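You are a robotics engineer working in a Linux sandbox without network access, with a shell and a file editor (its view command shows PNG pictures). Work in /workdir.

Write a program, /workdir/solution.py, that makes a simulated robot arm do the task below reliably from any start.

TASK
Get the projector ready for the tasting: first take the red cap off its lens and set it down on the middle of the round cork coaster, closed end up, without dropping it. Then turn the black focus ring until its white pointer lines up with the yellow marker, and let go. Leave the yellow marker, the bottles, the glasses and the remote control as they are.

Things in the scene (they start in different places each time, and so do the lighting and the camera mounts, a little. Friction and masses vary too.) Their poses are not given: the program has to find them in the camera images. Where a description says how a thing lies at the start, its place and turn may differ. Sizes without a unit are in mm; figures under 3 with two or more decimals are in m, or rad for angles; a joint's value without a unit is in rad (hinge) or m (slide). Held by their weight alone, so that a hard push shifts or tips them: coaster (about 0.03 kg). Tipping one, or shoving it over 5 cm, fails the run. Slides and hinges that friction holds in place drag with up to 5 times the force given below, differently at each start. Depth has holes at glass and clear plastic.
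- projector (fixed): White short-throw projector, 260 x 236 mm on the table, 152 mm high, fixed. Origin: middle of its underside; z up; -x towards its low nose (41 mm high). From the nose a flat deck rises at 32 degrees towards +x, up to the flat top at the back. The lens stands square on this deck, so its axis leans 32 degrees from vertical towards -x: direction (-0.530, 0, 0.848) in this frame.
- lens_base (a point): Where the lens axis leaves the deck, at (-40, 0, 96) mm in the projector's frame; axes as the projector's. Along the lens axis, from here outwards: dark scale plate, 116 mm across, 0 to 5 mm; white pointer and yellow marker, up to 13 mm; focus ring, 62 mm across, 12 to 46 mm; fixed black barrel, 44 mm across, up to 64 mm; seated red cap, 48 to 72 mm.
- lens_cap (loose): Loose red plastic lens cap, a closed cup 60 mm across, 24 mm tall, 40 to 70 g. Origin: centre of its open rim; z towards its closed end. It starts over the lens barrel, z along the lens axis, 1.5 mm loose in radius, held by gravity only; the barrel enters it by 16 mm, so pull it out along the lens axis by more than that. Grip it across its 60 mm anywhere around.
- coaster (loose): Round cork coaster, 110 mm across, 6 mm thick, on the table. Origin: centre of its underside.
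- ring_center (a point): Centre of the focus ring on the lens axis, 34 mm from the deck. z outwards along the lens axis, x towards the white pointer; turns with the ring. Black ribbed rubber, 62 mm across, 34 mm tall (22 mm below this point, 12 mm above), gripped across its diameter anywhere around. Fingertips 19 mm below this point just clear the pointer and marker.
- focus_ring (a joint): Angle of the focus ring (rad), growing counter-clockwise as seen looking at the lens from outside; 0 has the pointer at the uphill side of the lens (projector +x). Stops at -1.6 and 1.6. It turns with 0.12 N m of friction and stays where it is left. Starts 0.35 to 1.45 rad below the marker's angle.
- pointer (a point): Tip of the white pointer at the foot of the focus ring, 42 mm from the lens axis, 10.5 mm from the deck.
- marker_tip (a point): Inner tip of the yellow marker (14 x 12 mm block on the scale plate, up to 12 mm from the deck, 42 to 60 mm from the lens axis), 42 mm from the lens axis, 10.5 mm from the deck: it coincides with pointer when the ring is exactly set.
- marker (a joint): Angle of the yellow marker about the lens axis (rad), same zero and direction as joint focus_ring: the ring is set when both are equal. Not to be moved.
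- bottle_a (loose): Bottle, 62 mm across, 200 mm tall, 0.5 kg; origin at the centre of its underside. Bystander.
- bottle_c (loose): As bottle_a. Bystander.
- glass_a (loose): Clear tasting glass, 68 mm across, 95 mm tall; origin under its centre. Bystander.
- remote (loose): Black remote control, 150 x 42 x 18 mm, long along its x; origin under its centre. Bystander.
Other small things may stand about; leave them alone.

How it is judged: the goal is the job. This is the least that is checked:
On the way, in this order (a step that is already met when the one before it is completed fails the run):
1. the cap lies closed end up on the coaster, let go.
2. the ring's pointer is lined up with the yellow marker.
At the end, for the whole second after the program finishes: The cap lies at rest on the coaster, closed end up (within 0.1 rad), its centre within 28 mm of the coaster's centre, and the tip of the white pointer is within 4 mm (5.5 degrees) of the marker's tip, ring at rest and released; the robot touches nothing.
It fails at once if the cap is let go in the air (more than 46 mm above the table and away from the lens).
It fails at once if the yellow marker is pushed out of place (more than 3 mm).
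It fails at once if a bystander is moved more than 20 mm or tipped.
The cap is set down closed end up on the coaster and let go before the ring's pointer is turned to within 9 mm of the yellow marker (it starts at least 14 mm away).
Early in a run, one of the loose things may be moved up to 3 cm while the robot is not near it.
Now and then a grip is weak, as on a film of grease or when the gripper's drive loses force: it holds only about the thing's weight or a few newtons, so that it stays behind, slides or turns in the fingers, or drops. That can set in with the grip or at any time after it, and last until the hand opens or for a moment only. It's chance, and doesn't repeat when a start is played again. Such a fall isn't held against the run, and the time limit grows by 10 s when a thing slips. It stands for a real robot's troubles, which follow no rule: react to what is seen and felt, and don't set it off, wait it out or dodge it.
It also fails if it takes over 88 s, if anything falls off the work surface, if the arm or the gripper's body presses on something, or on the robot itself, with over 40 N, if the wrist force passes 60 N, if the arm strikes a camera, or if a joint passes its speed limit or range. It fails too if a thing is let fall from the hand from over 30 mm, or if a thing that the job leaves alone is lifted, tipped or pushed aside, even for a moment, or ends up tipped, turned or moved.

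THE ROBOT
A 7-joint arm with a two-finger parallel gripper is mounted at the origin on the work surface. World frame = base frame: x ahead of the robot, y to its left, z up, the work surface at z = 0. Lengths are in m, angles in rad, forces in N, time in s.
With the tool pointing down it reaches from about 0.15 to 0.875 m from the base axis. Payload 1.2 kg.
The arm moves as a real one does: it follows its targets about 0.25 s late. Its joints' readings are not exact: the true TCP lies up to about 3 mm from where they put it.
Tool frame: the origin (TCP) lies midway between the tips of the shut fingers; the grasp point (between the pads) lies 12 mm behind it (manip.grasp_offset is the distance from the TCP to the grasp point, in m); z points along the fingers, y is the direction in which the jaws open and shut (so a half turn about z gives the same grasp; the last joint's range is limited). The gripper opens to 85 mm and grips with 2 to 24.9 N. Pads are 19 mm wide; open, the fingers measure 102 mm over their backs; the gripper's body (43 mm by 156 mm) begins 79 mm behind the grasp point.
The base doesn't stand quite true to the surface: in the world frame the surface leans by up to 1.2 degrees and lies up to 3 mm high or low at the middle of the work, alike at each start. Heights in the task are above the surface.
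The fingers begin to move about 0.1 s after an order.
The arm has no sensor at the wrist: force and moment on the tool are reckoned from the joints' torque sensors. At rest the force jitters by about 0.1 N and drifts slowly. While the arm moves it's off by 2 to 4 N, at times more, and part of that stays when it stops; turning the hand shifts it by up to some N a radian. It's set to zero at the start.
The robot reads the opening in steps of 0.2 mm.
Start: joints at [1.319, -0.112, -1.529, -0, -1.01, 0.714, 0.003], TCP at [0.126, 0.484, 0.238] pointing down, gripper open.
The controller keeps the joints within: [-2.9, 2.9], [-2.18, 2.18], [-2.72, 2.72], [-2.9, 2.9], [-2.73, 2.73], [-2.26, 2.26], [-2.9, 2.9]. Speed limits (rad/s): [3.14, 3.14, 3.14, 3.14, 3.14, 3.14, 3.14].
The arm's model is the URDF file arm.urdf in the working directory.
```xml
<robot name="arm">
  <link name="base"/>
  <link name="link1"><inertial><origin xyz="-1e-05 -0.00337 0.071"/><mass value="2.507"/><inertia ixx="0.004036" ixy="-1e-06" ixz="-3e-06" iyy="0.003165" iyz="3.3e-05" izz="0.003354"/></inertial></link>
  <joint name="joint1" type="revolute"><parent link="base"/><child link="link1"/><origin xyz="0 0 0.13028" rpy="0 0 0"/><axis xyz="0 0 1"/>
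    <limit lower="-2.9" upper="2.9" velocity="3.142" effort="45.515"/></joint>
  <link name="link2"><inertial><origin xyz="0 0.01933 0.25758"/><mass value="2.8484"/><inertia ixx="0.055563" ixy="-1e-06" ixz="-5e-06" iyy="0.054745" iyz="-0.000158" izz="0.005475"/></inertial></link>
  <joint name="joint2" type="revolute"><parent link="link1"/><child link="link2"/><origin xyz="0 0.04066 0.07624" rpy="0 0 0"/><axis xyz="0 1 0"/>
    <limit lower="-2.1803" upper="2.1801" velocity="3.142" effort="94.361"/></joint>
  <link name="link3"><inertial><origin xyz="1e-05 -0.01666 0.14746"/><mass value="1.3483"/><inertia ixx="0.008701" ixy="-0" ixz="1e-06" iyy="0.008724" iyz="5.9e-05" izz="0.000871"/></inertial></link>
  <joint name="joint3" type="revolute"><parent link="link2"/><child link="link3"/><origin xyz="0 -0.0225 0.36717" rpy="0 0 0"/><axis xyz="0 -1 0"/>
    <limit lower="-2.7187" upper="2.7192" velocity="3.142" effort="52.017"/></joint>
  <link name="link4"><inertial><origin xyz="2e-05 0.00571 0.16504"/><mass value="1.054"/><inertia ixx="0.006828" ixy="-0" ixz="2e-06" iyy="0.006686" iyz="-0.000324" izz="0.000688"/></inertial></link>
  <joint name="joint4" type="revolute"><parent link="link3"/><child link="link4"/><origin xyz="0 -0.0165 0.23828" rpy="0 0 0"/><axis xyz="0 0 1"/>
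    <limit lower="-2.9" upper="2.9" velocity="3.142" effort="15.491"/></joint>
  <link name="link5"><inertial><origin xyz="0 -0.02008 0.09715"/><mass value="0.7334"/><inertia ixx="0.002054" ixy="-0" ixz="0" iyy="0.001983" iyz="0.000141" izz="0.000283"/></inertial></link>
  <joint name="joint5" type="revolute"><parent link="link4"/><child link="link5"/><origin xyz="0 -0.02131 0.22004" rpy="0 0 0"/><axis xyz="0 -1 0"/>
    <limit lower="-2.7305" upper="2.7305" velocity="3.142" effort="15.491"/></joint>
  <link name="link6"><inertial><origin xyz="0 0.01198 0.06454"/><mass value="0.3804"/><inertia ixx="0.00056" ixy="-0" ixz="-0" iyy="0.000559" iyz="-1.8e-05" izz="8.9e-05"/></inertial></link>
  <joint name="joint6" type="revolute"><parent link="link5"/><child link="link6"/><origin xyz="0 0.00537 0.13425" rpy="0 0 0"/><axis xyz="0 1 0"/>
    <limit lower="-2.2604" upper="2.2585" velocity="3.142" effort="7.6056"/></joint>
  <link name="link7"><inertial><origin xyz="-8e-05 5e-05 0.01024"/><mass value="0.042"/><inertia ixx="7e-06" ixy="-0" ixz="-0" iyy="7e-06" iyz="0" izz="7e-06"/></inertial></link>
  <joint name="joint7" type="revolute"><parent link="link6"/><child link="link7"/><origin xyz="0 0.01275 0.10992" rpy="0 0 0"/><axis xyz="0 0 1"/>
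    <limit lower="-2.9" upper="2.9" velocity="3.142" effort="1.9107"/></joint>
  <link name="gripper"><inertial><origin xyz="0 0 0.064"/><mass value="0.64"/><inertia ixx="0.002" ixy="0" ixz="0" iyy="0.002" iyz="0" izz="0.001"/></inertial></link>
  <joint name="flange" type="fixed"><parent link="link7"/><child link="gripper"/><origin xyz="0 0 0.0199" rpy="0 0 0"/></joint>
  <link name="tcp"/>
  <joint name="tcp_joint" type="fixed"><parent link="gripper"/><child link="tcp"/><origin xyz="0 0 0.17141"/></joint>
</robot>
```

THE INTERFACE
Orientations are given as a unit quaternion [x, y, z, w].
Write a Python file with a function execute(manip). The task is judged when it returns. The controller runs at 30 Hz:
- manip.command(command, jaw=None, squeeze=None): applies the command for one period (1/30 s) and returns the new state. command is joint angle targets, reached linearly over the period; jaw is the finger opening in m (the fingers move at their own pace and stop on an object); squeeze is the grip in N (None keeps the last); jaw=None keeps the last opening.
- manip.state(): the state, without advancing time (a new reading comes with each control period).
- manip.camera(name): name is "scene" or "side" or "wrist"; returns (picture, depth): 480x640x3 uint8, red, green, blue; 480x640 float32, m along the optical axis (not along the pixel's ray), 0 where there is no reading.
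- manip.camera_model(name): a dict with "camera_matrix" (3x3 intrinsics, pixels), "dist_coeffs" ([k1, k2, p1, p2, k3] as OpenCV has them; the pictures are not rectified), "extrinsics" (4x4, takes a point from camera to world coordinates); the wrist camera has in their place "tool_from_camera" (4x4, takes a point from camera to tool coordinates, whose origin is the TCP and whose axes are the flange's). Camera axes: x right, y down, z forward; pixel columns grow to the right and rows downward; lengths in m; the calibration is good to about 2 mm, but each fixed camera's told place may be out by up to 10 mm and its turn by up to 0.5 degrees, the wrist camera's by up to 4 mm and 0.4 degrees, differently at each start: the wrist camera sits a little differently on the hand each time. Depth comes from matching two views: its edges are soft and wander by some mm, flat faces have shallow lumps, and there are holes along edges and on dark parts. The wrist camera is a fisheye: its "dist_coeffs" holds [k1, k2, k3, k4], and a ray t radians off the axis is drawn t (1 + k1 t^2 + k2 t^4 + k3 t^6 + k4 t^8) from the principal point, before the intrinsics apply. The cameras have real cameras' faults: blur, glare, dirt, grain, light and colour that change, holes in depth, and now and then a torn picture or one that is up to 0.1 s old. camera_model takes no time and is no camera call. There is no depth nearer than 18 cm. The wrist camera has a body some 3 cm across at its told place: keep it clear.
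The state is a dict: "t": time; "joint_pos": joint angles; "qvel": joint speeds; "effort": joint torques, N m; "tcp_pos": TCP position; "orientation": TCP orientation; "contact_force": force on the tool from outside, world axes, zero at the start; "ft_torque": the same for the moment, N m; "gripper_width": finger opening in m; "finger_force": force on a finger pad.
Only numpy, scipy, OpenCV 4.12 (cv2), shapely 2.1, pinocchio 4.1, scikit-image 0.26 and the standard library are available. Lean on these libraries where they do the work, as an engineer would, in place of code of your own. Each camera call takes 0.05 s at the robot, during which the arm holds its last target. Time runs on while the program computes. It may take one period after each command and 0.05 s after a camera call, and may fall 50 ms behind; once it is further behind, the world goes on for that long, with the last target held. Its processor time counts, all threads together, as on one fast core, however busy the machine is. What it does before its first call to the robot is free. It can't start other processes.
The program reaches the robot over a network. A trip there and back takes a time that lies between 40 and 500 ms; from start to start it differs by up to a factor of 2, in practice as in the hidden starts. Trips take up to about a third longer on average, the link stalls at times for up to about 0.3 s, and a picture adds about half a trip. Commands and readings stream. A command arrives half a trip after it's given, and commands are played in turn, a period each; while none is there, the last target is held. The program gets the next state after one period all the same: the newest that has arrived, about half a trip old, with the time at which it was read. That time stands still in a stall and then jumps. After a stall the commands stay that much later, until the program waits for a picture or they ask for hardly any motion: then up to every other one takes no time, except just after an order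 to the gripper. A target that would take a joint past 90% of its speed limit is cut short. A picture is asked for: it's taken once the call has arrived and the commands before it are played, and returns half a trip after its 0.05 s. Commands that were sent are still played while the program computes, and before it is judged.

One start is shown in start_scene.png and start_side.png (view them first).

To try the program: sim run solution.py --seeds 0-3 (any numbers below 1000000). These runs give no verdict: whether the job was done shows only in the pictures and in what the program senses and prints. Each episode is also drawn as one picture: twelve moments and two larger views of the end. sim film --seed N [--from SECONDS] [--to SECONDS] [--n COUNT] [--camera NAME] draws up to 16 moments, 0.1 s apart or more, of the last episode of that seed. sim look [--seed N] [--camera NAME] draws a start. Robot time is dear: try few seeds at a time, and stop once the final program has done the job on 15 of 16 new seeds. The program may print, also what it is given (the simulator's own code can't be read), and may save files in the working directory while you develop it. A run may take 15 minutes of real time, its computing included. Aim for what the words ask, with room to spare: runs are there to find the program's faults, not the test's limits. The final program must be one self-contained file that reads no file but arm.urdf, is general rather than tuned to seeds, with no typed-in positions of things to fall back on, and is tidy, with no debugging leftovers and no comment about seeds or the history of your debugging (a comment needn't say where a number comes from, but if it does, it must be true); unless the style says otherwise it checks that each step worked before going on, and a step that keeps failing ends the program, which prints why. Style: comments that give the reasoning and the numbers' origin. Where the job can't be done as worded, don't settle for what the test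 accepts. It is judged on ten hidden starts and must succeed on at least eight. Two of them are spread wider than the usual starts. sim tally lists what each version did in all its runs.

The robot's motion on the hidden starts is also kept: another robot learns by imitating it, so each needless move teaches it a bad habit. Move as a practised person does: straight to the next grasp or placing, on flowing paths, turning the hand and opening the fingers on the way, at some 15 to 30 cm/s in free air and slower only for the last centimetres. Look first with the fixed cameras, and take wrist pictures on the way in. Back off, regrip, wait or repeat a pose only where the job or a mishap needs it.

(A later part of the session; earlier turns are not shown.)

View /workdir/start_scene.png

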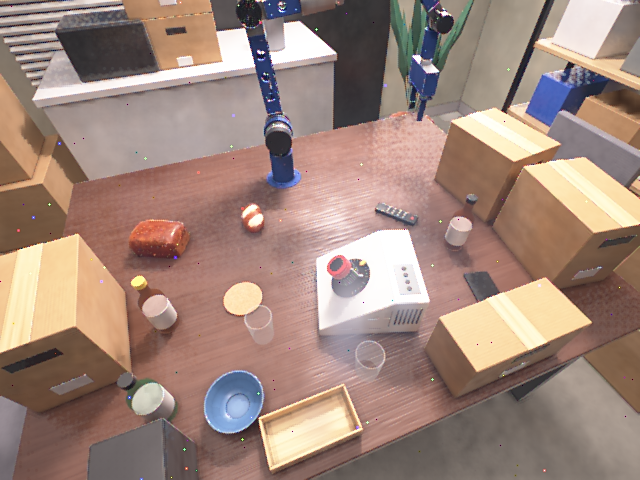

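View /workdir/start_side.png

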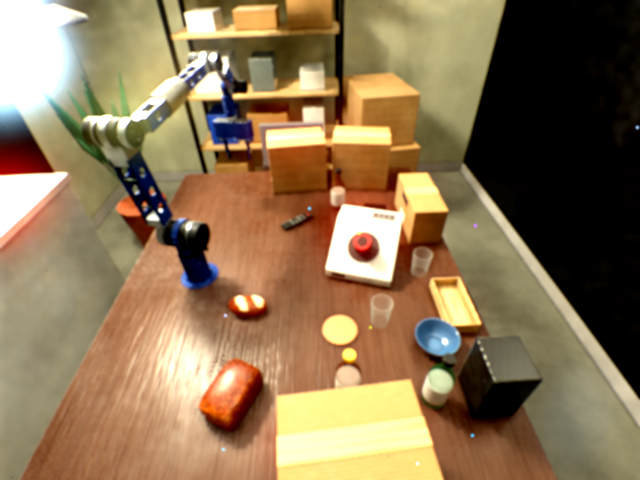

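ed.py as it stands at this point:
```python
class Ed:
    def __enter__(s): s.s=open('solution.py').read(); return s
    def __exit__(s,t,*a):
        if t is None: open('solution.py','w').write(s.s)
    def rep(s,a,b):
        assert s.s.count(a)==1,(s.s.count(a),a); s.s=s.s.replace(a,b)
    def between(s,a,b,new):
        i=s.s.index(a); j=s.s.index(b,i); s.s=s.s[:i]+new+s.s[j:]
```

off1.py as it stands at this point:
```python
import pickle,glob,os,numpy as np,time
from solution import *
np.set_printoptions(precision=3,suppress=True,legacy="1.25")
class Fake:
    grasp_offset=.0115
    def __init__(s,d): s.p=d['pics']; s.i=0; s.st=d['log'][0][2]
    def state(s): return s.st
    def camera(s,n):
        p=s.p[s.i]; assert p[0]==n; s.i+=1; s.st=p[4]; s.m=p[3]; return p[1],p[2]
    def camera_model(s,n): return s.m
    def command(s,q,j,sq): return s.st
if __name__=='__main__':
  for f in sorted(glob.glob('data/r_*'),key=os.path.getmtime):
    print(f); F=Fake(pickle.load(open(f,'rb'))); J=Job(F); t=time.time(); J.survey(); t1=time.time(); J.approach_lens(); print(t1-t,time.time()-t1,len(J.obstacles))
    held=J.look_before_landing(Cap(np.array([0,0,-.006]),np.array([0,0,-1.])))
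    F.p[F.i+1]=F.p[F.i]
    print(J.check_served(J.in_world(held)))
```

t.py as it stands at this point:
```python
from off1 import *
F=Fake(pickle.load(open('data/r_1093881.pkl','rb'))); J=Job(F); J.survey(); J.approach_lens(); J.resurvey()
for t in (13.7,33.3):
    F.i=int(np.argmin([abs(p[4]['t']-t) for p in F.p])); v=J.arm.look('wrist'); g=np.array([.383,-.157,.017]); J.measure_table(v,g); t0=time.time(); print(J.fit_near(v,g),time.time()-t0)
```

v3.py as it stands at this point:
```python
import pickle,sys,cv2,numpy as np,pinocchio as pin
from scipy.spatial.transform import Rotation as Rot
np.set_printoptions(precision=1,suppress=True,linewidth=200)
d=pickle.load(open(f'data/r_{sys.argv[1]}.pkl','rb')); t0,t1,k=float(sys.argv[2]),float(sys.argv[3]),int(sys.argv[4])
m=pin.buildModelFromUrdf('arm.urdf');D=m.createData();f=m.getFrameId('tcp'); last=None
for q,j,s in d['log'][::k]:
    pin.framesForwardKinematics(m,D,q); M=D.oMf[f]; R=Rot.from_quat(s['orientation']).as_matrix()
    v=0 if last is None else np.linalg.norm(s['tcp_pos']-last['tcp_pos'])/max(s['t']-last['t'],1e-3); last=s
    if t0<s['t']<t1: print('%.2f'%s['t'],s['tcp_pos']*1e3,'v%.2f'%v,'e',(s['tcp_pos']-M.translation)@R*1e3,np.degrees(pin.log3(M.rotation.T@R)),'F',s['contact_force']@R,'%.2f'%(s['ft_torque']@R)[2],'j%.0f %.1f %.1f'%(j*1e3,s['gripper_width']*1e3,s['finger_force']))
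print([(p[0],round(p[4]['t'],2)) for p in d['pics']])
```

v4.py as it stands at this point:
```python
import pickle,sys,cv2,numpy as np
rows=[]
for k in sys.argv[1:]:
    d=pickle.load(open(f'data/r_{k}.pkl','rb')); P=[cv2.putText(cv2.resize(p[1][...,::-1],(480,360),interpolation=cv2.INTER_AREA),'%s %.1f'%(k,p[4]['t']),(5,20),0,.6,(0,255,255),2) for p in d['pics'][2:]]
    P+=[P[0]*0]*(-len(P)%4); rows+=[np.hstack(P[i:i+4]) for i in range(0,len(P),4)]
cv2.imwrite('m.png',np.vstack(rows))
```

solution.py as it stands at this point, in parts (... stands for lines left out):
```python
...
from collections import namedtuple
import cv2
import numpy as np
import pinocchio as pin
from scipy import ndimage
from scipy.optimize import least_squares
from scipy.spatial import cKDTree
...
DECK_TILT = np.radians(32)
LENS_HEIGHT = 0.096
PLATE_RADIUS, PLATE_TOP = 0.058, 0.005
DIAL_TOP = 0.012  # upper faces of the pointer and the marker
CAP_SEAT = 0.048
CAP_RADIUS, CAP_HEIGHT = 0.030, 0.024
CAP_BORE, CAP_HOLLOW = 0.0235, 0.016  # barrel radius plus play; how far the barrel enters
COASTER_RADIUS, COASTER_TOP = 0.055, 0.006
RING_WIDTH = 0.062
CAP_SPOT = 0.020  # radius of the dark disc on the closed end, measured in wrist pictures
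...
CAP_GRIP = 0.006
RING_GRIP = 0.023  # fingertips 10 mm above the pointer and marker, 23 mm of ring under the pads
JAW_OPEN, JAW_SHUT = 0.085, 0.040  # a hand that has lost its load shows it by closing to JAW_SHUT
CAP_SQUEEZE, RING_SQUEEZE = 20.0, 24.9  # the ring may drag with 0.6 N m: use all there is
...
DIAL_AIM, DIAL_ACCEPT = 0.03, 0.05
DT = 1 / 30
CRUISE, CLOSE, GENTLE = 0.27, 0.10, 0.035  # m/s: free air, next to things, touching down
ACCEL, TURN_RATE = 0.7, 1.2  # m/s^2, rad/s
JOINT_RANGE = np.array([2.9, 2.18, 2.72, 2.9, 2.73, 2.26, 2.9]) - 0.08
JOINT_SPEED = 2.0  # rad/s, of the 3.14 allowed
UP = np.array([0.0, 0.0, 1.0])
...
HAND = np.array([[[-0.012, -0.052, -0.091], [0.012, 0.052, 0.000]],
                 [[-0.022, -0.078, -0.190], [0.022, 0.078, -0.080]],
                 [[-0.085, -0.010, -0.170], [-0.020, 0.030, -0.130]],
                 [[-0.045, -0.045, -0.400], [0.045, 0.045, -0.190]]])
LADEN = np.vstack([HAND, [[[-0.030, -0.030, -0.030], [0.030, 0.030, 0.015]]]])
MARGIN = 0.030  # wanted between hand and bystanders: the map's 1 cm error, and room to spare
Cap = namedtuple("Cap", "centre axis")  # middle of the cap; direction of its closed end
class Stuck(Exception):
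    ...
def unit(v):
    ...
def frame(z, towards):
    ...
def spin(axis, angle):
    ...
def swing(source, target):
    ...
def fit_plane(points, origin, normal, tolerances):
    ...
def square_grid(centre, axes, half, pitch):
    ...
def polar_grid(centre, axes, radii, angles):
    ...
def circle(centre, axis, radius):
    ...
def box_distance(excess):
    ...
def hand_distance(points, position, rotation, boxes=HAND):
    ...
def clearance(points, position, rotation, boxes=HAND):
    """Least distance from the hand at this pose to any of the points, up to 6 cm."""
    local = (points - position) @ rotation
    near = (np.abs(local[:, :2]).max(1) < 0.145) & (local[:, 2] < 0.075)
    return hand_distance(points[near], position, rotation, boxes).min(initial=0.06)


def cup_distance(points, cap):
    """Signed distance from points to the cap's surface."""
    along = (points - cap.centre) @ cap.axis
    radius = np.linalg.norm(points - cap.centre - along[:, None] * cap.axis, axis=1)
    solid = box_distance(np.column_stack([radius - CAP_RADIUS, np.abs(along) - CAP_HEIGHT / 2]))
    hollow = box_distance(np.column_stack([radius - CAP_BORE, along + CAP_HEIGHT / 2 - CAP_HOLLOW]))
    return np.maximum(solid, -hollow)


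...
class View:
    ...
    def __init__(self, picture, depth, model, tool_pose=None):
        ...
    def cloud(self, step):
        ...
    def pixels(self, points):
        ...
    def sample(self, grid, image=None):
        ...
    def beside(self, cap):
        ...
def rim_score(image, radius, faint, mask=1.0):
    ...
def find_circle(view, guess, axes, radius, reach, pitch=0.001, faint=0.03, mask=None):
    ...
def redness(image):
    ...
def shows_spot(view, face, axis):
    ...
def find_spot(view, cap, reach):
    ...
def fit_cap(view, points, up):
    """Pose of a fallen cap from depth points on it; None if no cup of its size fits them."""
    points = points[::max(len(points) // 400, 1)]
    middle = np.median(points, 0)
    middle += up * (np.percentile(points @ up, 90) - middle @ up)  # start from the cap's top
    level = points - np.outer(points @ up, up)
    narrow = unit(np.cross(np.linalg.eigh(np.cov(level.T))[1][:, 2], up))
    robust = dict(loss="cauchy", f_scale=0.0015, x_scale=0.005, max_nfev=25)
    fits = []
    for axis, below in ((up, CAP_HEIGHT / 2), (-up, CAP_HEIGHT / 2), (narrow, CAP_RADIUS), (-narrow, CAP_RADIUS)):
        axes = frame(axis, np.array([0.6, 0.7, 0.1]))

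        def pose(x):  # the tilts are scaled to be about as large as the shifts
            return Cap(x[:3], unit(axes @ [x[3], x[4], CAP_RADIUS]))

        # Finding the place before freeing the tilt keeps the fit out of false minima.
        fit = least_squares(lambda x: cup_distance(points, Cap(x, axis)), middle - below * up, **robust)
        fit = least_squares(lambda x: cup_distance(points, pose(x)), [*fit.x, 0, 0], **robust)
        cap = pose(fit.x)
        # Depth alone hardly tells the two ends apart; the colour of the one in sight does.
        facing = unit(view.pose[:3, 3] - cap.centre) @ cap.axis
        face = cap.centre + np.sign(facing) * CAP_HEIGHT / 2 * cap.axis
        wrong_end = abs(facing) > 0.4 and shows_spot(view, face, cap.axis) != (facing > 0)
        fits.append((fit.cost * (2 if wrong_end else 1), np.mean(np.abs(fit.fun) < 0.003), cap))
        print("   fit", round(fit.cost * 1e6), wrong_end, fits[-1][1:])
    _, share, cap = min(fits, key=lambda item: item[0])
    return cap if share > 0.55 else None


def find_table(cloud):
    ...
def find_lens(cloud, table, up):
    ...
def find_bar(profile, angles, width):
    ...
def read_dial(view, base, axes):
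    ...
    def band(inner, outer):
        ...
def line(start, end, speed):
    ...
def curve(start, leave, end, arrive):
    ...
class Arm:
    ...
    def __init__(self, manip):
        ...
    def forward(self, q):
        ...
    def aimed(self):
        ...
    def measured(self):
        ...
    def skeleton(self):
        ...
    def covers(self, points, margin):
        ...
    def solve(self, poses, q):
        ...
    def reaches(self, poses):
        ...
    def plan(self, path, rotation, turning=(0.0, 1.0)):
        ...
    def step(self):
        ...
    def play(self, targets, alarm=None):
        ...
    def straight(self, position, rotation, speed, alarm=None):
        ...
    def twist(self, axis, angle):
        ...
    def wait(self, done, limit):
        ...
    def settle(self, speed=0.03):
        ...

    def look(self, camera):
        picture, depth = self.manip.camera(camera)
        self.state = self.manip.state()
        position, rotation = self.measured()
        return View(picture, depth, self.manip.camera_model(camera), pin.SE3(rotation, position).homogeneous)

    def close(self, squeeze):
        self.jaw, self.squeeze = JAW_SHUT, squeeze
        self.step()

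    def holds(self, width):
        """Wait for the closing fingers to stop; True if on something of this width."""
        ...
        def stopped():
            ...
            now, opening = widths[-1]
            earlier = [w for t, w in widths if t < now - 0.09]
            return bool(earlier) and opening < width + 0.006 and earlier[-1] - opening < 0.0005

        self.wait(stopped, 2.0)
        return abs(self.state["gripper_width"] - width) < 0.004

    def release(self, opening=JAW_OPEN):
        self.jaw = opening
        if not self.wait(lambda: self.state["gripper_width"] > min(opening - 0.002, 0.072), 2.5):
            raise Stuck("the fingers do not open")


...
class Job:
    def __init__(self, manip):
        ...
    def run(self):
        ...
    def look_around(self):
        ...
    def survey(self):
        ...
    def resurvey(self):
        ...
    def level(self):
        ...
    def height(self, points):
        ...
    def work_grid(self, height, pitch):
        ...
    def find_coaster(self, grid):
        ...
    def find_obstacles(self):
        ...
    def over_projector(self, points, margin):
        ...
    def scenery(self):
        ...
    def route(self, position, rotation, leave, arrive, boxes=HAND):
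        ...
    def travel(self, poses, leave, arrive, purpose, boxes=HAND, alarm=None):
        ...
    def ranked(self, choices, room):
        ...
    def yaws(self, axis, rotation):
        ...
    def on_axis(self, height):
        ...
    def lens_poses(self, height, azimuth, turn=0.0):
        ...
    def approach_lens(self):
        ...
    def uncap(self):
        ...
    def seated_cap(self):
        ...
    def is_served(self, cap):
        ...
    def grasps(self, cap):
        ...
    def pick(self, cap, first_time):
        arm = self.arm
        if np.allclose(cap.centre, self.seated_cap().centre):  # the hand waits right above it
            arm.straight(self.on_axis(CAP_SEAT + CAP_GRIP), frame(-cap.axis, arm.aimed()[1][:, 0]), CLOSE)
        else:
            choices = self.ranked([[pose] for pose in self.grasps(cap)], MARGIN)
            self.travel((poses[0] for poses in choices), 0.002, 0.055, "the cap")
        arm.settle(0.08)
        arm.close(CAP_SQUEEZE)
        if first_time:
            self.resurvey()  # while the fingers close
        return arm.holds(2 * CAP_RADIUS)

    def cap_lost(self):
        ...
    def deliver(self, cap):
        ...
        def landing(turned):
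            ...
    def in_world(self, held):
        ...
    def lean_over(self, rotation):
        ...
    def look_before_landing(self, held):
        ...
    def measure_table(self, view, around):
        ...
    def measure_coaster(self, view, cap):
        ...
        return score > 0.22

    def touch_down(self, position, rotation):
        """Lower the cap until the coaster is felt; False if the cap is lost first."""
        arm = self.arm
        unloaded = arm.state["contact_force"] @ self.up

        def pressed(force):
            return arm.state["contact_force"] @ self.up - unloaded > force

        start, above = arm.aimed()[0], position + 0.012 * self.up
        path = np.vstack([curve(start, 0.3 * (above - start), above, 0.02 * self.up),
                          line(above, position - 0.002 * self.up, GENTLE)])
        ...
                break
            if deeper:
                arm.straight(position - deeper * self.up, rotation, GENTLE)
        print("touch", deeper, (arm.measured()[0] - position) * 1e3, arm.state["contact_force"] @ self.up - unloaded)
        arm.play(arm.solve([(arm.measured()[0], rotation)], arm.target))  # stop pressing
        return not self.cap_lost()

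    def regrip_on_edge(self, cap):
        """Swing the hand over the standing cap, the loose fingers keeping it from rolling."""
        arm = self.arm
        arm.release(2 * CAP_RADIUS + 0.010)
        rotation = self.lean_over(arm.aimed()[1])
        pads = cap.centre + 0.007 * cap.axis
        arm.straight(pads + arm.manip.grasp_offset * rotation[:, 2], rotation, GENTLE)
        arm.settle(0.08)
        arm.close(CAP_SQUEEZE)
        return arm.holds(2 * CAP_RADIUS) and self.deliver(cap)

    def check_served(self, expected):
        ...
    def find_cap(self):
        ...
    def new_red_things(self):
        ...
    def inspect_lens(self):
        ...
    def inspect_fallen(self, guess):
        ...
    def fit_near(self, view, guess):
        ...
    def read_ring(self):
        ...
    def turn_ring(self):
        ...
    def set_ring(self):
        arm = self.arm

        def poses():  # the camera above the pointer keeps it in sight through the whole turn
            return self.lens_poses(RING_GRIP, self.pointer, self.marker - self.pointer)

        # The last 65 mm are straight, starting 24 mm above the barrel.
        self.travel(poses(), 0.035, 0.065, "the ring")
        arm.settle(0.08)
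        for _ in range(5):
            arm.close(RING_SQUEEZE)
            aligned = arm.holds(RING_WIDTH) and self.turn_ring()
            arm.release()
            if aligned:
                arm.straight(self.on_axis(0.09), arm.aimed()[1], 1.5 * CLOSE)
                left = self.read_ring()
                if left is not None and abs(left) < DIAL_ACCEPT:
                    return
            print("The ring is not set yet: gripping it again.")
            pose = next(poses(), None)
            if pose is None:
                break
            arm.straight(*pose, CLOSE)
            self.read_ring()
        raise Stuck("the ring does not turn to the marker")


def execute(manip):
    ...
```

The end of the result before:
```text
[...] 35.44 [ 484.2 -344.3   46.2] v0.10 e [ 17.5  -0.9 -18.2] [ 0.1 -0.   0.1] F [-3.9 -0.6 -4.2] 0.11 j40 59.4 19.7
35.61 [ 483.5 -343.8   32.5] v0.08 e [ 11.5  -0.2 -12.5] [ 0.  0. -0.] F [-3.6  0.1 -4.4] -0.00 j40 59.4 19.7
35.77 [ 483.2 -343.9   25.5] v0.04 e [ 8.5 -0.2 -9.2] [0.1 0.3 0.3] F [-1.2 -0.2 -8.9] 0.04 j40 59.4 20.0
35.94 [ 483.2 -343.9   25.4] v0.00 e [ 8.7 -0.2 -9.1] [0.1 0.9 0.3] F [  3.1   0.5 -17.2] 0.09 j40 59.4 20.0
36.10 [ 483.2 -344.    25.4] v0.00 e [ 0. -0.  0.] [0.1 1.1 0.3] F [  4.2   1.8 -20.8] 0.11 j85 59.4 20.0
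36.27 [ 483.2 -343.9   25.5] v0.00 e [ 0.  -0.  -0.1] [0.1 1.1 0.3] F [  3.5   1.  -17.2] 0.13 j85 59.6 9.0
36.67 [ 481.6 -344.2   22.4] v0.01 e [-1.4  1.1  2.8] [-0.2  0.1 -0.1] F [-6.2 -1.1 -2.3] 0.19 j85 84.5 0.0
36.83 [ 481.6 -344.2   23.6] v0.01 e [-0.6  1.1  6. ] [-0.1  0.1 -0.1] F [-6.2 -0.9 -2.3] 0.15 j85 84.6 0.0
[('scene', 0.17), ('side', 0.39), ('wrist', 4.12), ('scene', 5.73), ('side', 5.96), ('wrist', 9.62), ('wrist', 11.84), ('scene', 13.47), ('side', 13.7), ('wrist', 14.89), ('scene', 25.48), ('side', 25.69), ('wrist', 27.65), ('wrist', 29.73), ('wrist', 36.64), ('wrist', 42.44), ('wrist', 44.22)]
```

```bash
cd /workdir; python3 - <<'E'
from ed import Ed
with Ed() as e:
    e.rep('''def cup_distance(points, cap):
    """Signed distance from points to the cap's surface."""''','''def cup_distance(points, cap, eye):
    """Signed distance from points to the cap's surface; its hollow counts only if it faces the eye."""''')
    e.rep('''    hollow = box_distance''','''    if (eye - cap.centre) @ cap.axis > 0:
        return solid
    hollow = box_distance''')
    e.rep('cup_distance(points, Cap(x, axis))','cup_distance(points, Cap(x, axis), eye)')
    e.rep('cup_distance(points, pose(x))','cup_distance(points, pose(x), eye)')
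    e.rep('unit(view.pose[:3, 3] - cap.centre)','unit(eye - cap.centre)')
    e.rep('    points = points[::max(len(points) // 400, 1)]\n','    eye = view.pose[:3, 3]\n    points = points[::max(len(points) // 400, 1)]\n')
E
cat > t.py <<'E'
from off1 import *
for k,ts,g in ((1093881,(13.7,33.3),[.383,-.157,.017]),(1110275,(27.65,29.73),[.49,-.345,.03])):
  F=Fake(pickle.load(open(f'data/r_{k}.pkl','rb'))); J=Job(F); J.survey(); J.approach_lens(); J.resurvey(); g=np.array(g)
  for t in ts:
    F.i=int(np.argmin([abs(p[4]['t']-t) for p in F.p])); v=J.arm.look('wrist'); J.measure_table(v,g); t0=time.time(); print('==',J.fit_near(v,g))
E
python3 t.py | grep -E "fit|=="; python3 v3.py 1081946 3 30 4
```

```text
   fit 110 False (0.9891067538126361, Cap(centre=array([ 0.376, -0.144,  0.02 ]), axis=array([0.027, 0.003, 1.   ])))
   fit 971 True (0.5185185185185185, Cap(centre=array([ 0.376, -0.144,  0.02 ]), axis=array([-0.027, -0.   , -1.   ])))
   fit 957 False (0.5315904139433552, Cap(centre=array([ 0.377, -0.142,  0.011]), axis=array([-0.957,  0.285,  0.057])))
   fit 364 False (0.9172113289760349, Cap(centre=array([ 0.382, -0.146,  0.019]), axis=array([ 0.082, -0.004,  0.997])))
== Cap(centre=array([ 0.376, -0.144,  0.02 ]), axis=array([0.027, 0.003, 1.   ]))
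   fit 522 True (0.7331932773109243, Cap(centre=array([ 0.379, -0.138,  0.028]), axis=array([0.039, 0.006, 0.999])))
   fit 128 False (0.9852941176470589, Cap(centre=array([ 0.378, -0.144,  0.02 ]), axis=array([-0.033, -0.007, -0.999])))
   fit 1018 False (0.5126050420168067, Cap(centre=array([ 0.377, -0.144,  0.044]), axis=array([-1.   ,  0.031,  0.004])))
   fit 1369 False (0.3487394957983193, Cap(centre=array([ 0.377, -0.149, -0.003]), axis=array([ 0.999, -0.039, -0.001])))
== Cap(centre=array([ 0.378, -0.144,  0.02 ]), axis=array([-0.033, -0.007, -0.999]))
   fit 527 True (0.7995337995337995, Cap(centre=array([ 0.494, -0.343,  0.035]), axis=array([0.919, 0.054, 0.391])))
   fit 206 False (0.9324009324009324, Cap(centre=array([ 0.486, -0.344,  0.033]), axis=array([-0.967, -0.256,  0.017])))
   fit 251 False (0.9020979020979021, Cap(centre=array([ 0.484, -0.345,  0.034]), axis=array([ 0.96 ,  0.262, -0.103])))
   fit 199 False (0.9324009324009324, Cap(centre=array([ 0.485, -0.345,  0.034]), axis=array([-0.967, -0.251,  0.053])))
== Cap(centre=array([ 0.485, -0.345,  0.034]), axis=array([-0.967, -0.251,  0.053]))
   fit 731 True (0.589622641509434, Cap(centre=array([ 0.479, -0.345,  0.036]), axis=array([-0.695, -0.447,  0.564])))
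   fit 542 False (0.75, Cap(centre=array([ 0.473, -0.347,  0.038]), axis=array([ 0.844,  0.317, -0.432])))
   fit 533 True (0.7334905660377359, Cap(centre=array([ 0.487, -0.34 ,  0.032]), axis=array([ 0.966,  0.252, -0.061])))
   fit 106 False (0.9858490566037735, Cap(centre=array([ 0.487, -0.34 ,  0.032]), axis=array([-0.966, -0.249,  0.065])))
== Cap(centre=array([ 0.487, -0.34 ,  0.032]), axis=array([-0.966, -0.249,  0.065]))
3.11 [416.7 125.8 204.2] v0.08 e [-0.6  3.3 -8.5] [ 0.1  0.8 -0.1] F [ 2.6  1.  -1. ] 0.10 j85 84.6 0.0
3.24 [419.2 126.8 199.8] v0.04 e [-0.   1.1 -3.8] [ 0.1  0.3 -0.1] F [ 3.4  1.1 -1.4] 0.11 j85 84.6 0.0
3.61 [420.6 128.5 196.7] v0.01 e [-0.3  0.4 -0.3] [-0.   0.  -0.1] F [ 3.5  0.4 -1.5] 0.07 j85 84.6 0.0
3.74 [420.6 128.8 196.5] v0.00 e [-0.5  0.2 -3.9] [-0.1  0.  -0.1] F [ 3.3  0.5 -1.2] 0.07 j85 84.6 0.0
3.87 [420.7 129.2 196.3] v0.00 e [ -0.9  -0.4 -14.5] [-0.3  0.1 -0.1] F [ 3.4  0.1 -1.3] 0.06 j85 84.6 0.0
4.01 [421.3 129.6 194.2] v0.02 e [ -0.6  -1.9 -25.7] [-0.3  0.2 -0.1] F [ 2.7  0.3 -1.6] 0.06 j85 84.6 0.0
4.13 [422.7 131.  188.6] v0.05 e [  0.5  -3.8 -33.2] [-0.3  0.2  0.2] F [ 3.   0.1 -2.4] 0.05 j85 84.6 0.0
4.27 [423.2 136.8 179.4] v0.08 e [  0.1  -3.4 -35.6] [-0.4  0.3  0.1] F [ 2.5  0.  -2.2] 0.04 j85 84.6 0.0
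4.41 [424.3 143.9 168.1] v0.09 e [ -0.3  -3.  -33.5] [-0.4  0.2  0.1] F [ 3.2 -0.3 -2.1] 0.03 j85 84.6 0.0
4.54 [425.3 150.8 157. ] v0.10 e [ -0.6  -2.1 -24.8] [-0.3  0.2  0. ] F [ 2.1 -0.8 -1.6] -0.01 j85 84.6 0.0
4.67 [425.8 157.9 146.8] v0.09 e [ -1.1  -0.2 -12.7] [-0.3  0.1 -0.1] F [ 3.4 -0.8 -1.7] 0.01 j85 84.6 0.0
4.81 [426.1 162.5 140.1] v0.06 e [-1.5  1.1 -4.7] [-0.3  0.  -0.3] F [ 2.3 -0.6 -0.8] 0.01 j85 84.6 0.0
4.94 [426.9 163.3 137.2] v0.02 e [-0.8  0.6 -1.7] [-0.1  0.  -0.2] F [ 2.  -0.2 -1. ] 0.03 j85 84.6 0.0
5.53 [427.2 163.4 135.4] v0.00 e [-0.1  0.3 -0.1] [-0. -0. -0.] F [ 2.6  0.6 -1.9] 0.03 j40 60.2 20.0
5.67 [427.2 163.4 135.4] v0.00 e [-0.1  0.3  0.5] [-0. -0. -0.] F [ 2.5  0.7 -2. ] 0.03 j40 60.2 20.0
5.80 [427.2 163.4 135.4] v0.00 e [-0.1  0.3  6.2] [-0. -0. -0.] F [ 2.6  0.5 -1.9] 0.02 j40 60.2 20.0
5.93 [427.2 163.4 135.4] v0.00 e [-0.1  0.3 18.3] [-0. -0. -0.] F [ 2.3  0.5 -1.4] 0.02 j40 60.2 20.0
6.07 [426.3 162.7 136.3] v0.01 e [ 0.4  0.9 31.1] [-0.2 -0.2  0.3] F [ 0.  -0.4  1.4] 0.02 j40 60.2 20.0
6.20 [424.6 158.9 142.9] v0.06 e [-4.6  2.7 43.3] [-0.3 -1.4 -0.2] F [0.4 0.7 2.9] 0.07 j40 60.2 20.0
6.33 [420.9 151.2 153.1] v0.10 e [-27.1  10.5  49.6] [-0.8 -3.8 -1.6] F [3.5 0.8 2.3] 0.06 j40 60.2 20.0
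6.47 [419.3 140.2 166.5] v0.13 e [-56.1  17.8  47.6] [-0.9 -6.4 -3. ] F [2.3 0.5 2.4] 0.03 j40 60.2 20.0
6.60 [417.1 117.9 175.3] v0.18 e [-75.4  23.   38.9] [-0.8 -7.8 -3.7] F [0.9 1.2 1.3] 0.06 j40 60.2 20.0
6.73 [414.1  88.1 178.3] v0.23 e [-85.6  27.2  27.7] [-0.7 -8.5 -4. ] F [1.3 0.6 2.2] 0.05 j40 60.2 20.0
6.87 [411.1  54.8 176.1] v0.25 e [-90.   30.4  16.7] [-0.7 -8.7 -4.1] F [0.9 1.1 1.8] 0.06 j40 60.2 20.0
7.00 [407.9  20.4 170.4] v0.26 e [-91.3  33.4   6.5] [-0.7 -8.8 -4. ] F [0.3 1.5 0.2] 0.09 j40 60.2 20.0
7.13 [404.7 -14.  162.5] v0.27 e [-90.9  36.2  -3.7] [-0.7 -8.8 -4. ] F [ 0.6  1.6 -0.2] 0.08 j40 60.2 20.0
7.27 [402.  -48.5 152.9] v0.27 e [-89.   38.2 -14.9] [-0.7 -8.8 -3.9] F [-0.9  1.2  0.4] 0.04 j40 60.2 20.0
7.40 [399.2 -82.7 141.5] v0.27 e [-82.7  38.3 -28. ] [-0.8 -8.7 -3.7] F [-0.2  0.7 -0.5] 0.03 j40 60.2 20.0
7.53 [ 396.3 -116.8  127.9] v0.28 e [-61.   30.4 -39. ] [-0.6 -7.1 -2.9] F [ 0.1  1.1 -0.2] 0.05 j40 60.2 20.0
7.67 [ 393.8 -147.5  112.1] v0.26 e [-30.7  16.7 -34.1] [-0.3 -4.3 -1.3] F [-1.3  1.2 -0.1] 0.04 j40 60.2 20.0
7.80 [ 395.1 -169.1   98.3] v0.19 e [-11.7   3.3 -22.4] [ 0.4 -2.1 -0.3] F [0.8 0.  0.1] 0.01 j40 60.2 20.0
7.93 [ 393.4 -175.    86.1] v0.10 e [ -5.4   1.3 -10.5] [ 0.1 -1.2  0.1] F [-0.2  0.5 -1. ] 0.01 j40 60.2 20.0
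8.07 [ 391.9 -178.3   79.9] v0.05 e [-1.8  0.6 -4.3] [-0.  -0.5  0.1] F [-0.   1.1 -1.2] 0.06 j40 60.2 20.0
8.43 [ 391.5 -179.7   76. ] v0.01 e [-0.3  0.1 -0.6] [-0.  -0.1  0. ] F [ 0.6 -0.1 -1.4] -0.00 j40 60.2 20.0
8.56 [ 391.5 -179.8   75.8] v0.00 e [-0.3 -0.2 -4.3] [-0. -0. -0.] F [ 0.8 -0.  -1.3] -0.00 j40 60.2 20.0
8.69 [ 391.5 -179.8   75.4] v0.00 e [ -0.1  -0.9 -14.9] [ 0. -0. -0.] F [ 0.6  0.1 -1.3] 0.00 j40 60.2 20.0
8.82 [ 391.5 -179.9   73.1] v0.02 e [  0.1  -1.9 -25.8] [ 0. -0. -0.] F [ 1.   0.  -1.4] 0.01 j40 60.2 20.0
8.96 [ 391.  -179.7   66. ] v0.05 e [  0.3  -2.2 -31.9] [ 0. -0. -0.] F [ 1.6  0.5 -1.7] 0.05 j40 60.2 20.0
9.09 [ 390.2 -179.1   55.2] v0.08 e [  0.2  -1.5 -32.3] [-0. -0. -0.] F [ 1.3  0.3 -2.1] 0.02 j40 60.2 20.0
9.22 [ 389.4 -178.5   42.9] v0.09 e [  0.1  -0.7 -26.6] [-0.  0.  0.] F [ 1.1  0.3 -2.3] 0.02 j40 60.2 20.0
9.36 [ 388.7 -178.2   31.3] v0.09 e [  0.1  -0.2 -19.6] [-0.1  0.   0. ] F [ 0.3  0.4 -1.9] 0.02 j40 60.2 20.0
9.49 [ 388.4 -178.    22.5] v0.07 e [  0.1   0.  -14.5] [-0.  0.  0.] F [ 0.7  1.3 -1.4] 0.07 j40 60.2 20.0
9.62 [ 388.4 -178.    16.5] v0.05 e [ 0.  -0.1 -9.7] [-0.  0. -0.] F [ 0.6  1.  -1.7] 0.05 j40 60.2 20.0
9.76 [ 388.3 -178.    11.5] v0.04 e [-0.  -0.1 -4.7] [-0.  0. -0.] F [-0.2  1.5 -2.5] 0.06 j40 60.2 20.0
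9.89 [ 388.2 -178.     8.8] v0.02 e [-0.1 -0.  -2. ] [-0. -0. -0.] F [ 0.4  2.3 -5.4] 0.11 j40 60.2 20.0
10.03 [ 388.3 -178.     8.7] v0.00 e [-0.  -0.1  0. ] [-0.  0. -0.] F [ 0.8  3.7 -8.2] 0.12 j85 60.2 20.0
10.16 [ 388.3 -178.     8.7] v0.00 e [-0.  -0.1  0.1] [-0.  0. -0.] F [ 0.9  4.  -8.9] 0.11 j85 60.4 8.8
10.29 [ 390.1 -178.8    8. ] v0.02 e [-0.4 -2.1  0.7] [ 0.4 -0.1 -0. ] F [ 0.3  1.9 -3.1] 0.12 j85 73.3 0.0
10.66 [ 388.1 -177.9    8. ] v0.01 e [0.  0.1 2. ] [-0.  0. -0.] F [-0.4  0.9 -1.2] 0.05 j85 84.6 0.0
10.79 [ 387.8 -177.8    8. ] v0.00 e [0.1 0.4 9.7] [-0.1  0.  -0. ] F [-0.3  0.5 -1. ] 0.02 j85 84.6 0.0
10.93 [ 387.1 -177.5    8. ] v0.01 e [ 0.2  1.1 22.5] [-0.1  0.1 -0. ] F [-0.1  0.2 -1. ] 0.01 j85 84.6 0.0
11.06 [ 385.5 -176.8   11.3] v0.03 e [ 1.   2.5 36.1] [-0.2  0.6 -0.3] F [ 0.6 -0.3  0.4] -0.01 j85 84.6 0.0
11.19 [ 386.7 -177.2   21.7] v0.08 e [14.9 -7.2 47.8] [ 0.8  2.6 -1.5] F [0.7 0.9 1.4] 0.05 j85 84.6 0.0
11.32 [ 389.4 -176.7   36.6] v0.11 e [ 38.1 -23.7  53.1] [ 2.1  5.  -3. ] F [ 0.8 -1.   1.1] -0.03 j85 84.6 0.0
11.46 [ 390.6 -167.6   55.5] v0.16 e [ 57.8 -36.5  49.9] [ 2.8  6.6 -4. ] F [ 1.8 -0.8  1.2] -0.02 j85 84.6 0.0
11.59 [ 392.2 -148.9   75.3] v0.20 e [ 70.  -45.9  41.8] [ 3.2  7.4 -4.3] F [ 2.6 -0.1  1.3] 0.03 j85 84.6 0.0
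11.72 [ 393.9 -124.3   93.7] v0.23 e [ 77.1 -52.6  32.7] [ 3.5  8.  -4.5] F [ 3.  -0.9  0.3] 0.01 j85 84.6 0.0
11.86 [396.7 -93.9 110.3] v0.26 e [ 79.1 -57.2  23. ] [ 3.6  8.  -4.5] F [ 2.8 -0.1  0.3] 0.03 j85 84.6 0.0
11.99 [399.7 -62.  125.4] v0.27 e [ 79.3 -60.8  13.2] [ 3.7  8.  -4.5] F [ 1.9 -0.7 -0.6] -0.02 j85 84.6 0.0
12.12 [404.3 -29.5 140.8] v0.27 e [ 77.2 -64.9   1.2] [ 3.9  7.9 -4.6] F [ 2.7 -1.4 -0.3] -0.04 j85 84.6 0.0
12.26 [407.8   4.2 153.8] v0.27 e [ 74.4 -66.6 -11.5] [ 3.9  7.9 -4.7] F [ 3.7 -1.2 -0.5] 0.01 j85 84.6 0.0
12.39 [410.   38.9 163.8] v0.27 e [ 67.5 -62.4 -26. ] [ 3.6  7.6 -4.6] F [ 3.4 -1.4 -0.9] -0.02 j85 84.6 0.0
12.53 [413.5  73.7 171.1] v0.27 e [ 46.1 -45.4 -40.6] [ 2.9  5.9 -3.7] F [ 4.1 -1.4  0.1] -0.02 j85 84.6 0.0
12.65 [416.7 105.2 173.6] v0.25 e [ 23.7 -25.  -45.4] [ 1.8  3.7 -2.5] F [ 4.2 -1.2 -0.2] -0.01 j85 84.6 0.0
12.79 [420.3 132.1 168. ] v0.20 e [  7.8  -9.2 -42. ] [ 0.9  1.7 -1.8] F [ 3.1 -1.4 -1.1] -0.01 j85 84.6 0.0
12.93 [423.  146.4 158. ] v0.13 e [  2.2  -3.2 -39.6] [ 0.4  0.7 -0.9] F [ 3.2  0.3 -0.4] 0.06 j85 84.6 0.0
13.06 [425.5 155.7 146.1] v0.11 e [  0.6  -1.3 -36.9] [ 0.2  0.3 -0.4] F [ 2.7  0.4 -0.8] 0.06 j85 84.6 0.0
13.19 [428.  163.2 134.3] v0.11 e [  0.1  -0.7 -29.2] [ 0.1  0.1 -0.2] F [ 2.7 -0.2 -1.8] 0.02 j85 84.6 0.0
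13.32 [430.2 169.7 123.2] v0.10 e [  0.1  -0.4 -17. ] [ 0.   0.  -0.1] F [ 3.2 -0.1 -1.4] 0.05 j85 84.6 0.0
13.46 [431.6 174.4 115.2] v0.07 e [ 0.2 -0.2 -7.6] [-0.  0. -0.] F [ 2.7 -0.  -1. ] 0.04 j85 84.6 0.0
13.59 [432.5 176.8 111.3] v0.03 e [ 0.1 -0.1 -3. ] [-0.  0.  0.] F [ 3.6  0.  -1.5] 0.05 j85 84.6 0.0
13.72 [433.  177.8 109.9] v0.01 e [-0.1 -0.1 -1.2] [ 0. -0. -0.] F [ 3.8 -0.6 -1.4] 0.02 j40 84.6 0.0
13.86 [433.1 178.1 109.3] v0.01 e [-0.1 -0.1 -0.5] [ 0. -0. -0.] F [ 3.9 -0.3 -1.1] 0.05 j40 84.6 0.0
13.99 [433.1 178.3 109.1] v0.00 e [-0.1 -0.1 -0.2] [ 0. -0. -0.] F [ 3.8 -0.4 -1.2] 0.04 j40 75.6 0.0
14.12 [430.8 180.7 109.6] v0.03 e [0.3 3.2 0.1] [-0.4  0.1  0.4] F [ 3.4  2.6 -3.6] -0.01 j40 61.7 24.9
14.26 [430.8 180.7 109.6] v0.00 e [0.2 2.4 0.1] [-0.4  0.1  0.4] F [ 3.5  2.  -5.2] 0.00 j40 61.7 24.9
14.39 [430.8 180.7 109.6] v0.00 e [0.1 0.7 0.1] [-0.4  0.1  1.7] F [ 3.1  3.1 -5.5] 0.14 j40 61.7 24.9
14.53 [430.8 180.7 109.5] v0.00 e [0.  0.2 0.1] [-0.4  0.1  8.4] F [ 3.2  3.2 -7.5] 0.14 j40 61.7 24.9
14.66 [430.8 180.7 109.5] v0.00 e [-0.   0.1  0.1] [-0.3  0.1 16.5] F [ 3.1  2.1 -6.8] 0.18 j40 61.7 24.9
14.79 [430.9 180.6 109.5] v0.00 e [-0.  -0.1  0.1] [-0.2  0.  21.7] F [ 2.6  1.  -7.2] 0.18 j40 61.7 24.9
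14.93 [431.2 180.3 109.4] v0.00 e [ 0.  -0.2  0.1] [-0.1 -0.  24.1] F [ 1.9  0.7 -5.8] 0.22 j40 61.7 24.9
15.06 [431.5 180.1 109.4] v0.00 e [ 0.  -0.3  0.1] [-0.1 -0.  25.1] F [ 1.9  0.4 -4.9] 0.25 j40 61.7 24.9
15.19 [431.8 179.9 109.3] v0.00 e [ 0.1 -0.4  0.1] [-0.  -0.  24.9] F [ 1.  -0.8 -3.9] 0.24 j40 61.7 24.9
15.32 [432.2 179.7 109.3] v0.00 e [ 0.1 -0.4  0.1] [ 0.  -0.  20.2] F [ 1.5 -1.3 -4.2] 0.26 j40 61.7 24.9
15.46 [432.6 179.6 109.3] v0.00 e [ 0.1 -0.4  0.1] [ 0.  -0.  11.9] F [ 1.  -0.7 -4. ] 0.31 j40 61.7 24.9
15.59 [432.9 179.6 109.4] v0.00 e [ 0.1 -0.3  0.1] [ 0.  -0.   5.6] F [ 1.2 -1.4 -3.5] 0.29 j40 61.7 24.9
15.72 [433.  179.6 109.4] v0.00 e [ 0.1 -0.3  0.1] [ 0.  -0.   2.5] F [ 1.  -2.4 -3.5] 0.23 j40 61.7 24.9
15.86 [433.1 179.6 109.4] v0.00 e [ 0.1 -0.4  0.1] [ 0. -0.  1.] F [ 1.3 -2.1 -4.4] 0.25 j40 61.7 24.9
15.99 [433.1 179.6 109.4] v0.00 e [ 0.1 -0.4  0.1] [ 0.  -0.   0.4] F [ 1.2 -2.2 -3.7] 0.26 j40 61.7 24.9
16.36 [433.1 179.5 109.4] v0.00 e [ 0.1 -0.4  0.1] [0.1 0.  0. ] F [ 1.3 -3.2 -2.2] 0.26 j85 61.7 24.9
16.49 [433.1 179.5 109.4] v0.00 e [ 0.1 -0.4  0.1] [0.1 0.  0. ] F [ 1.5 -3.2 -1.9] 0.25 j85 61.7 24.9
16.62 [433.1 177.6 107.9] v0.02 e [ 2.5 -0.   0.4] [ 0.1  0.2 -0.2] F [ 2.1 -0.1  0. ] 0.03 j85 70.6 0.0
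16.76 [433.4 176.7 108. ] v0.01 e [ 3.3 -0.2  0.8] [ 0.1  0.2 -0.4] F [1.8 0.4 0. ] 0.04 j85 83.2 0.0
16.89 [432.9 177.  107.9] v0.00 e [2.8 0.3 9.4] [ 0.   0.2 -0.4] F [1.8 0.3 0.1] 0.04 j85 84.5 0.0
17.02 [431.9 177.6 108.2] v0.01 e [ 1.6  1.1 27.4] [-0.1  0.1 -0.3] F [ 2.7 -0.3  0.1] 0.03 j85 84.6 0.0
17.16 [428.3 177.5 111.3] v0.04 e [-0.5  3.7 43.9] [-0.5 -0.  -0.3] F [4.7 0.8 0.8] 0.07 j85 84.6 0.0
17.29 [428.  171.3 123. ] v0.10 e [-1.1  1.8 45.9] [-0.2 -0.  -0.1] F [3.3 1.6 1.6] 0.13 j85 84.6 0.0
17.43 [426.5 162.5 138.3] v0.13 e [-0.9  0.3 32.8] [-0.1 -0.  -0.1] F [3.4 0.4 2.1] 0.08 j85 84.6 0.0
17.56 [424.6 153.9 152.3] v0.12 e [-0.2 -0.6 16.4] [ 0.1 -0.  -0. ] F [ 3.3 -0.9  2.4] -0.00 j85 84.6 0.0
17.69 [423.6 146.5 160.5] v0.08 e [ 2.1 -1.3  5.6] [0.2 0.1 0.3] F [ 2.8 -1.2  1.3] -0.03 j85 84.6 0.0
17.82 [422.1 145.2 163.7] v0.03 e [ 1.6 -0.5  1.9] [0.1 0.1 0.3] F [ 3.1 -0.8  2.2] -0.01 j85 84.6 0.0
[('scene', 0.17), ('side', 0.39), ('wrist', 3.54), ('scene', 5.24), ('side', 5.47), ('wrist', 8.36), ('wrist', 10.53), ('wrist', 16.29), ('wrist', 18.05)]
```

```bash
cd /workdir; python3 - <<'E'
from ed import Ed
with Ed() as e:
    e.between('    def close(self, squeeze)','    def release(','''    def grip(self, width, squeeze, meanwhile=None):
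        """Shut the fingers; True if they hold something of this width."""
        for retries_left in (2, 1, 0):
            self.jaw, self.squeeze = JAW_SHUT, squeeze
            self.step()
            if meanwhile:
                meanwhile()
                meanwhile = None
            firm = self.wait(lambda: self.state["finger_force"] > 0.6 * squeeze
                             or self.state["gripper_width"] < width - 0.008, 1.5)
            if abs(self.state["gripper_width"] - width) > 0.005:
                return False
            if firm or not retries_left:
                break
            print("The grip is weak: gripping again.")
            self.release()
        # The arm is soft, so a fixed part draws the hand to its middle. Go on from there.
        position, rotation = self.aimed()
        jaws = rotation[:, 1]
        self.play(self.solve([(position + jaws * ((self.measured()[0] - position) @ jaws), rotation)], self.target))
        return True

''')
    e.rep('''        arm.close(CAP_SQUEEZE)
        if first_time:
            self.resurvey()  # while the fingers close
        return arm.holds(2 * CAP_RADIUS)
''','''        return arm.grip(2 * CAP_RADIUS, CAP_SQUEEZE, self.resurvey if first_time else None)
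''')
    e.rep('''        arm.close(CAP_SQUEEZE)
        return arm.holds(2 * CAP_RADIUS) and''','''        return arm.grip(2 * CAP_RADIUS, CAP_SQUEEZE) and''')
    e.rep('''            arm.close(RING_SQUEEZE)
            aligned = arm.holds(RING_WIDTH) and''','''            aligned = arm.grip(RING_WIDTH, RING_SQUEEZE) and''')
    e.between('        def pressed(force)','    def regrip_on_edge','''        def pressed(force):  # a cap that has slid or turned in the fingers lands up to 2 cm early
            return (arm.state["contact_force"] @ self.up - unloaded > force
                    and (arm.measured()[0] - position) @ self.up < 0.02)

        def landed():
            return pressed(2.5) and np.abs(arm.state["qvel"]).max() < 0.05

        start, above = arm.aimed()[0], position + 0.012 * self.up
        path = np.vstack([curve(start, 0.3 * (above - start), above, 0.02 * self.up),
                          line(above, position - 0.002 * self.up, GENTLE)])
        path[:, 3] = np.minimum(path[:, 3], CLOSE)
        # In motion the force reading is off by some 4 N; nearly at rest, by much less.
        arm.play(arm.plan(path, rotation), lambda: pressed(8.0) or self.cap_lost())
        # A slippery cap gives way without a push; 8 mm down, even the fingertips have arrived.
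        for deeper in (0.005, 0.008, None):
            if arm.wait(lambda: landed() or self.cap_lost(), 0.8) or deeper is None:
                break
            arm.straight(position - deeper * self.up, rotation, GENTLE)
        print("touch", deeper, (arm.measured()[0] - position) * 1e3, arm.state["contact_force"] @ self.up - unloaded)
        if landed():
            arm.play(arm.solve([(arm.measured()[0], rotation)], arm.target))  # stop pressing
        return not self.cap_lost()

''')
E
cat > t.py <<'E'
from off1 import *
import solution as S, io, contextlib
S.print=lambda *a:None
seen=set()
for f in sorted(glob.glob('data/r_*')):
    F=Fake(pickle.load(open(f,'rb'))); J=Job(F); J.survey(); grid=J.work_grid(.006,.004); sc=[]
    for view,cloud in zip(J.views,J.clouds):
        raised=(np.abs(J.height(cloud))>.016).astype(np.float32); raised=view.sample(grid,cv2.resize(raised,(640,480)))
        sc.append(cv2.GaussianBlur(ndimage.maximum_filter(rim_score(view.sample(grid),.055/.004,.025)*(cv2.blur(raised,(20,20))<.3),5),(0,0),1))
    far=np.linalg.norm(grid-J.coaster,axis=-1)>.07; t=(sc[0]+sc[1])*far; j=np.unravel_index(t.argmax(),t.shape)
    print(J.coaster,[round(float(s[~far].max()),2) for s in sc],'next',round(float(t.max()),2),grid[j][:2],'lens',J.base,np.degrees(np.arctan2(J.lens[1,0],J.lens[0,0])).round())
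E
python3 t.py
cat > sweep.py <<'E'
import numpy as np, solution as S, time
from solution import *
S.print=lambda *a:None
class M:
    grasp_offset=.0115
    def __init__(s): s.q=np.array([1.319,-.112,-1.529,0,-1.01,.714,.003]); s.t=0; s.w=.085; s.Q=[]
    def state(s): return dict(t=s.t,joint_pos=s.q,qvel=np.zeros(7),gripper_width=s.w,finger_force=25*(s.w<.07),contact_force=np.zeros(3))
    def command(s,q,j,sq): s.q=q; s.t+=DT; s.w=max(j,.061); s.Q.append(q); return s.state()
rng=np.random.default_rng(0); bad=0; out=[]
for i in range(150):
    m=M(); J=Job(m); J.up=UP; J.table=np.zeros(3); yaw=np.radians(rng.uniform(30,150))
    J.base=np.array([rng.uniform(.35,.72),rng.uniform(-.05,.3),.096]); J.lens=frame(np.array([-.53*np.cos(yaw),-.53*np.sin(yaw),.848]),UP)
    J.coaster=np.array([rng.uniform(.27,.56),rng.uniform(-.38,-.2),.006]); a=rng.uniform(-1,1.2); g=J.coaster+rng.uniform(.10,.2)*np.array([np.cos(a),np.sin(a),0])
    J.obstacles=np.vstack([circle(g+h*UP,UP,.034) for h in (.03,.06,.09)])
    J.pointer=rng.uniform(-1.1,-.3); J.marker=J.pointer+rng.uniform(.35,1.45); mk=J.marker-J.pointer
    J.look_before_landing=lambda h:h; J.check_served=lambda c:True; J.read_ring=lambda:0.; J.resurvey=lambda:None
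    try:
        J.travel(J.lens_poses(.115,0.),.002,.005,'lens'); J.uncap(); J.set_ring()
        Q=np.array(m.Q); out.append([m.t,np.abs(np.diff(Q,axis=0)).max()*30,*np.abs(Q).max(0)])
    except Stuck as e: print(e,J.base,np.degrees(yaw),J.coaster,g,J.pointer,J.marker)
np.set_printoptions(precision=2,suppress=True); print(len(out),np.max(out,0))
E
python3 sweep.py
```

```text
[ 0.414 -0.164  0.011] [0.94, 0.96] next 0.9 [ 0.782 -0.328] lens [0.46 0.22 0.1 ] 62.0
[ 0.398 -0.204  0.009] [0.77, 0.96] next 0.9 [0.71 0.38] lens [0.439 0.184 0.098] 70.0
[ 0.41  -0.188  0.011] [0.91, 0.79] next 0.83 [ 0.79  -0.336] lens [0.59  0.161 0.098] 86.0
[ 0.454 -0.284  0.008] [0.79, 0.99] next 0.76 [ 0.202 -0.032] lens [0.552 0.058 0.095] 89.0
[ 0.378 -0.224  0.008] [0.95, 0.98] next 1.18 [0.718 0.392] lens [ 0.546 -0.001  0.098] 39.0
[ 0.478 -0.208  0.002] [0.89, 0.98] next 0.97 [ 0.806 -0.34 ] lens [0.515 0.171 0.09 ] 113.0
[ 0.33  -0.284  0.003] [0.96, 0.95] next 0.93 [ 0.786 -0.34 ] lens [0.524 0.189 0.092] 84.0
[ 0.39  -0.152  0.006] [0.95, 0.99] next 1.25 [ 0.786 -0.324] lens [0.58  0.213 0.092] 56.0
[ 0.478 -0.264  0.01 ] [0.92, 0.8] next 0.87 [ 0.794 -0.336] lens [0.596 0.114 0.097] 54.0
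[ 0.47  -0.208  0.007] [0.75, 0.97] next 0.88 [ 0.794 -0.344] lens [0.632 0.04  0.094] 75.0
[ 0.406 -0.224  0.004] [0.96, 0.84] next 0.87 [ 0.798 -0.328] lens [0.603 0.163 0.093] 74.0
[ 0.402 -0.216  0.003] [0.93, 0.92] next 0.92 [0.71  0.396] lens [0.51  0.121 0.087] 98.0
[ 0.486 -0.308  0.006] [0.94, 0.91] next 1.06 [ 0.79 -0.34] lens [0.618 0.186 0.091] 74.0
[ 0.314 -0.296  0.004] [0.94, 0.97] next 0.98 [ 0.798 -0.344] lens [0.498 0.033 0.089] 72.0
150 [19.33  1.97  1.32  1.15  2.45  0.57  1.28  1.83  2.82]
```

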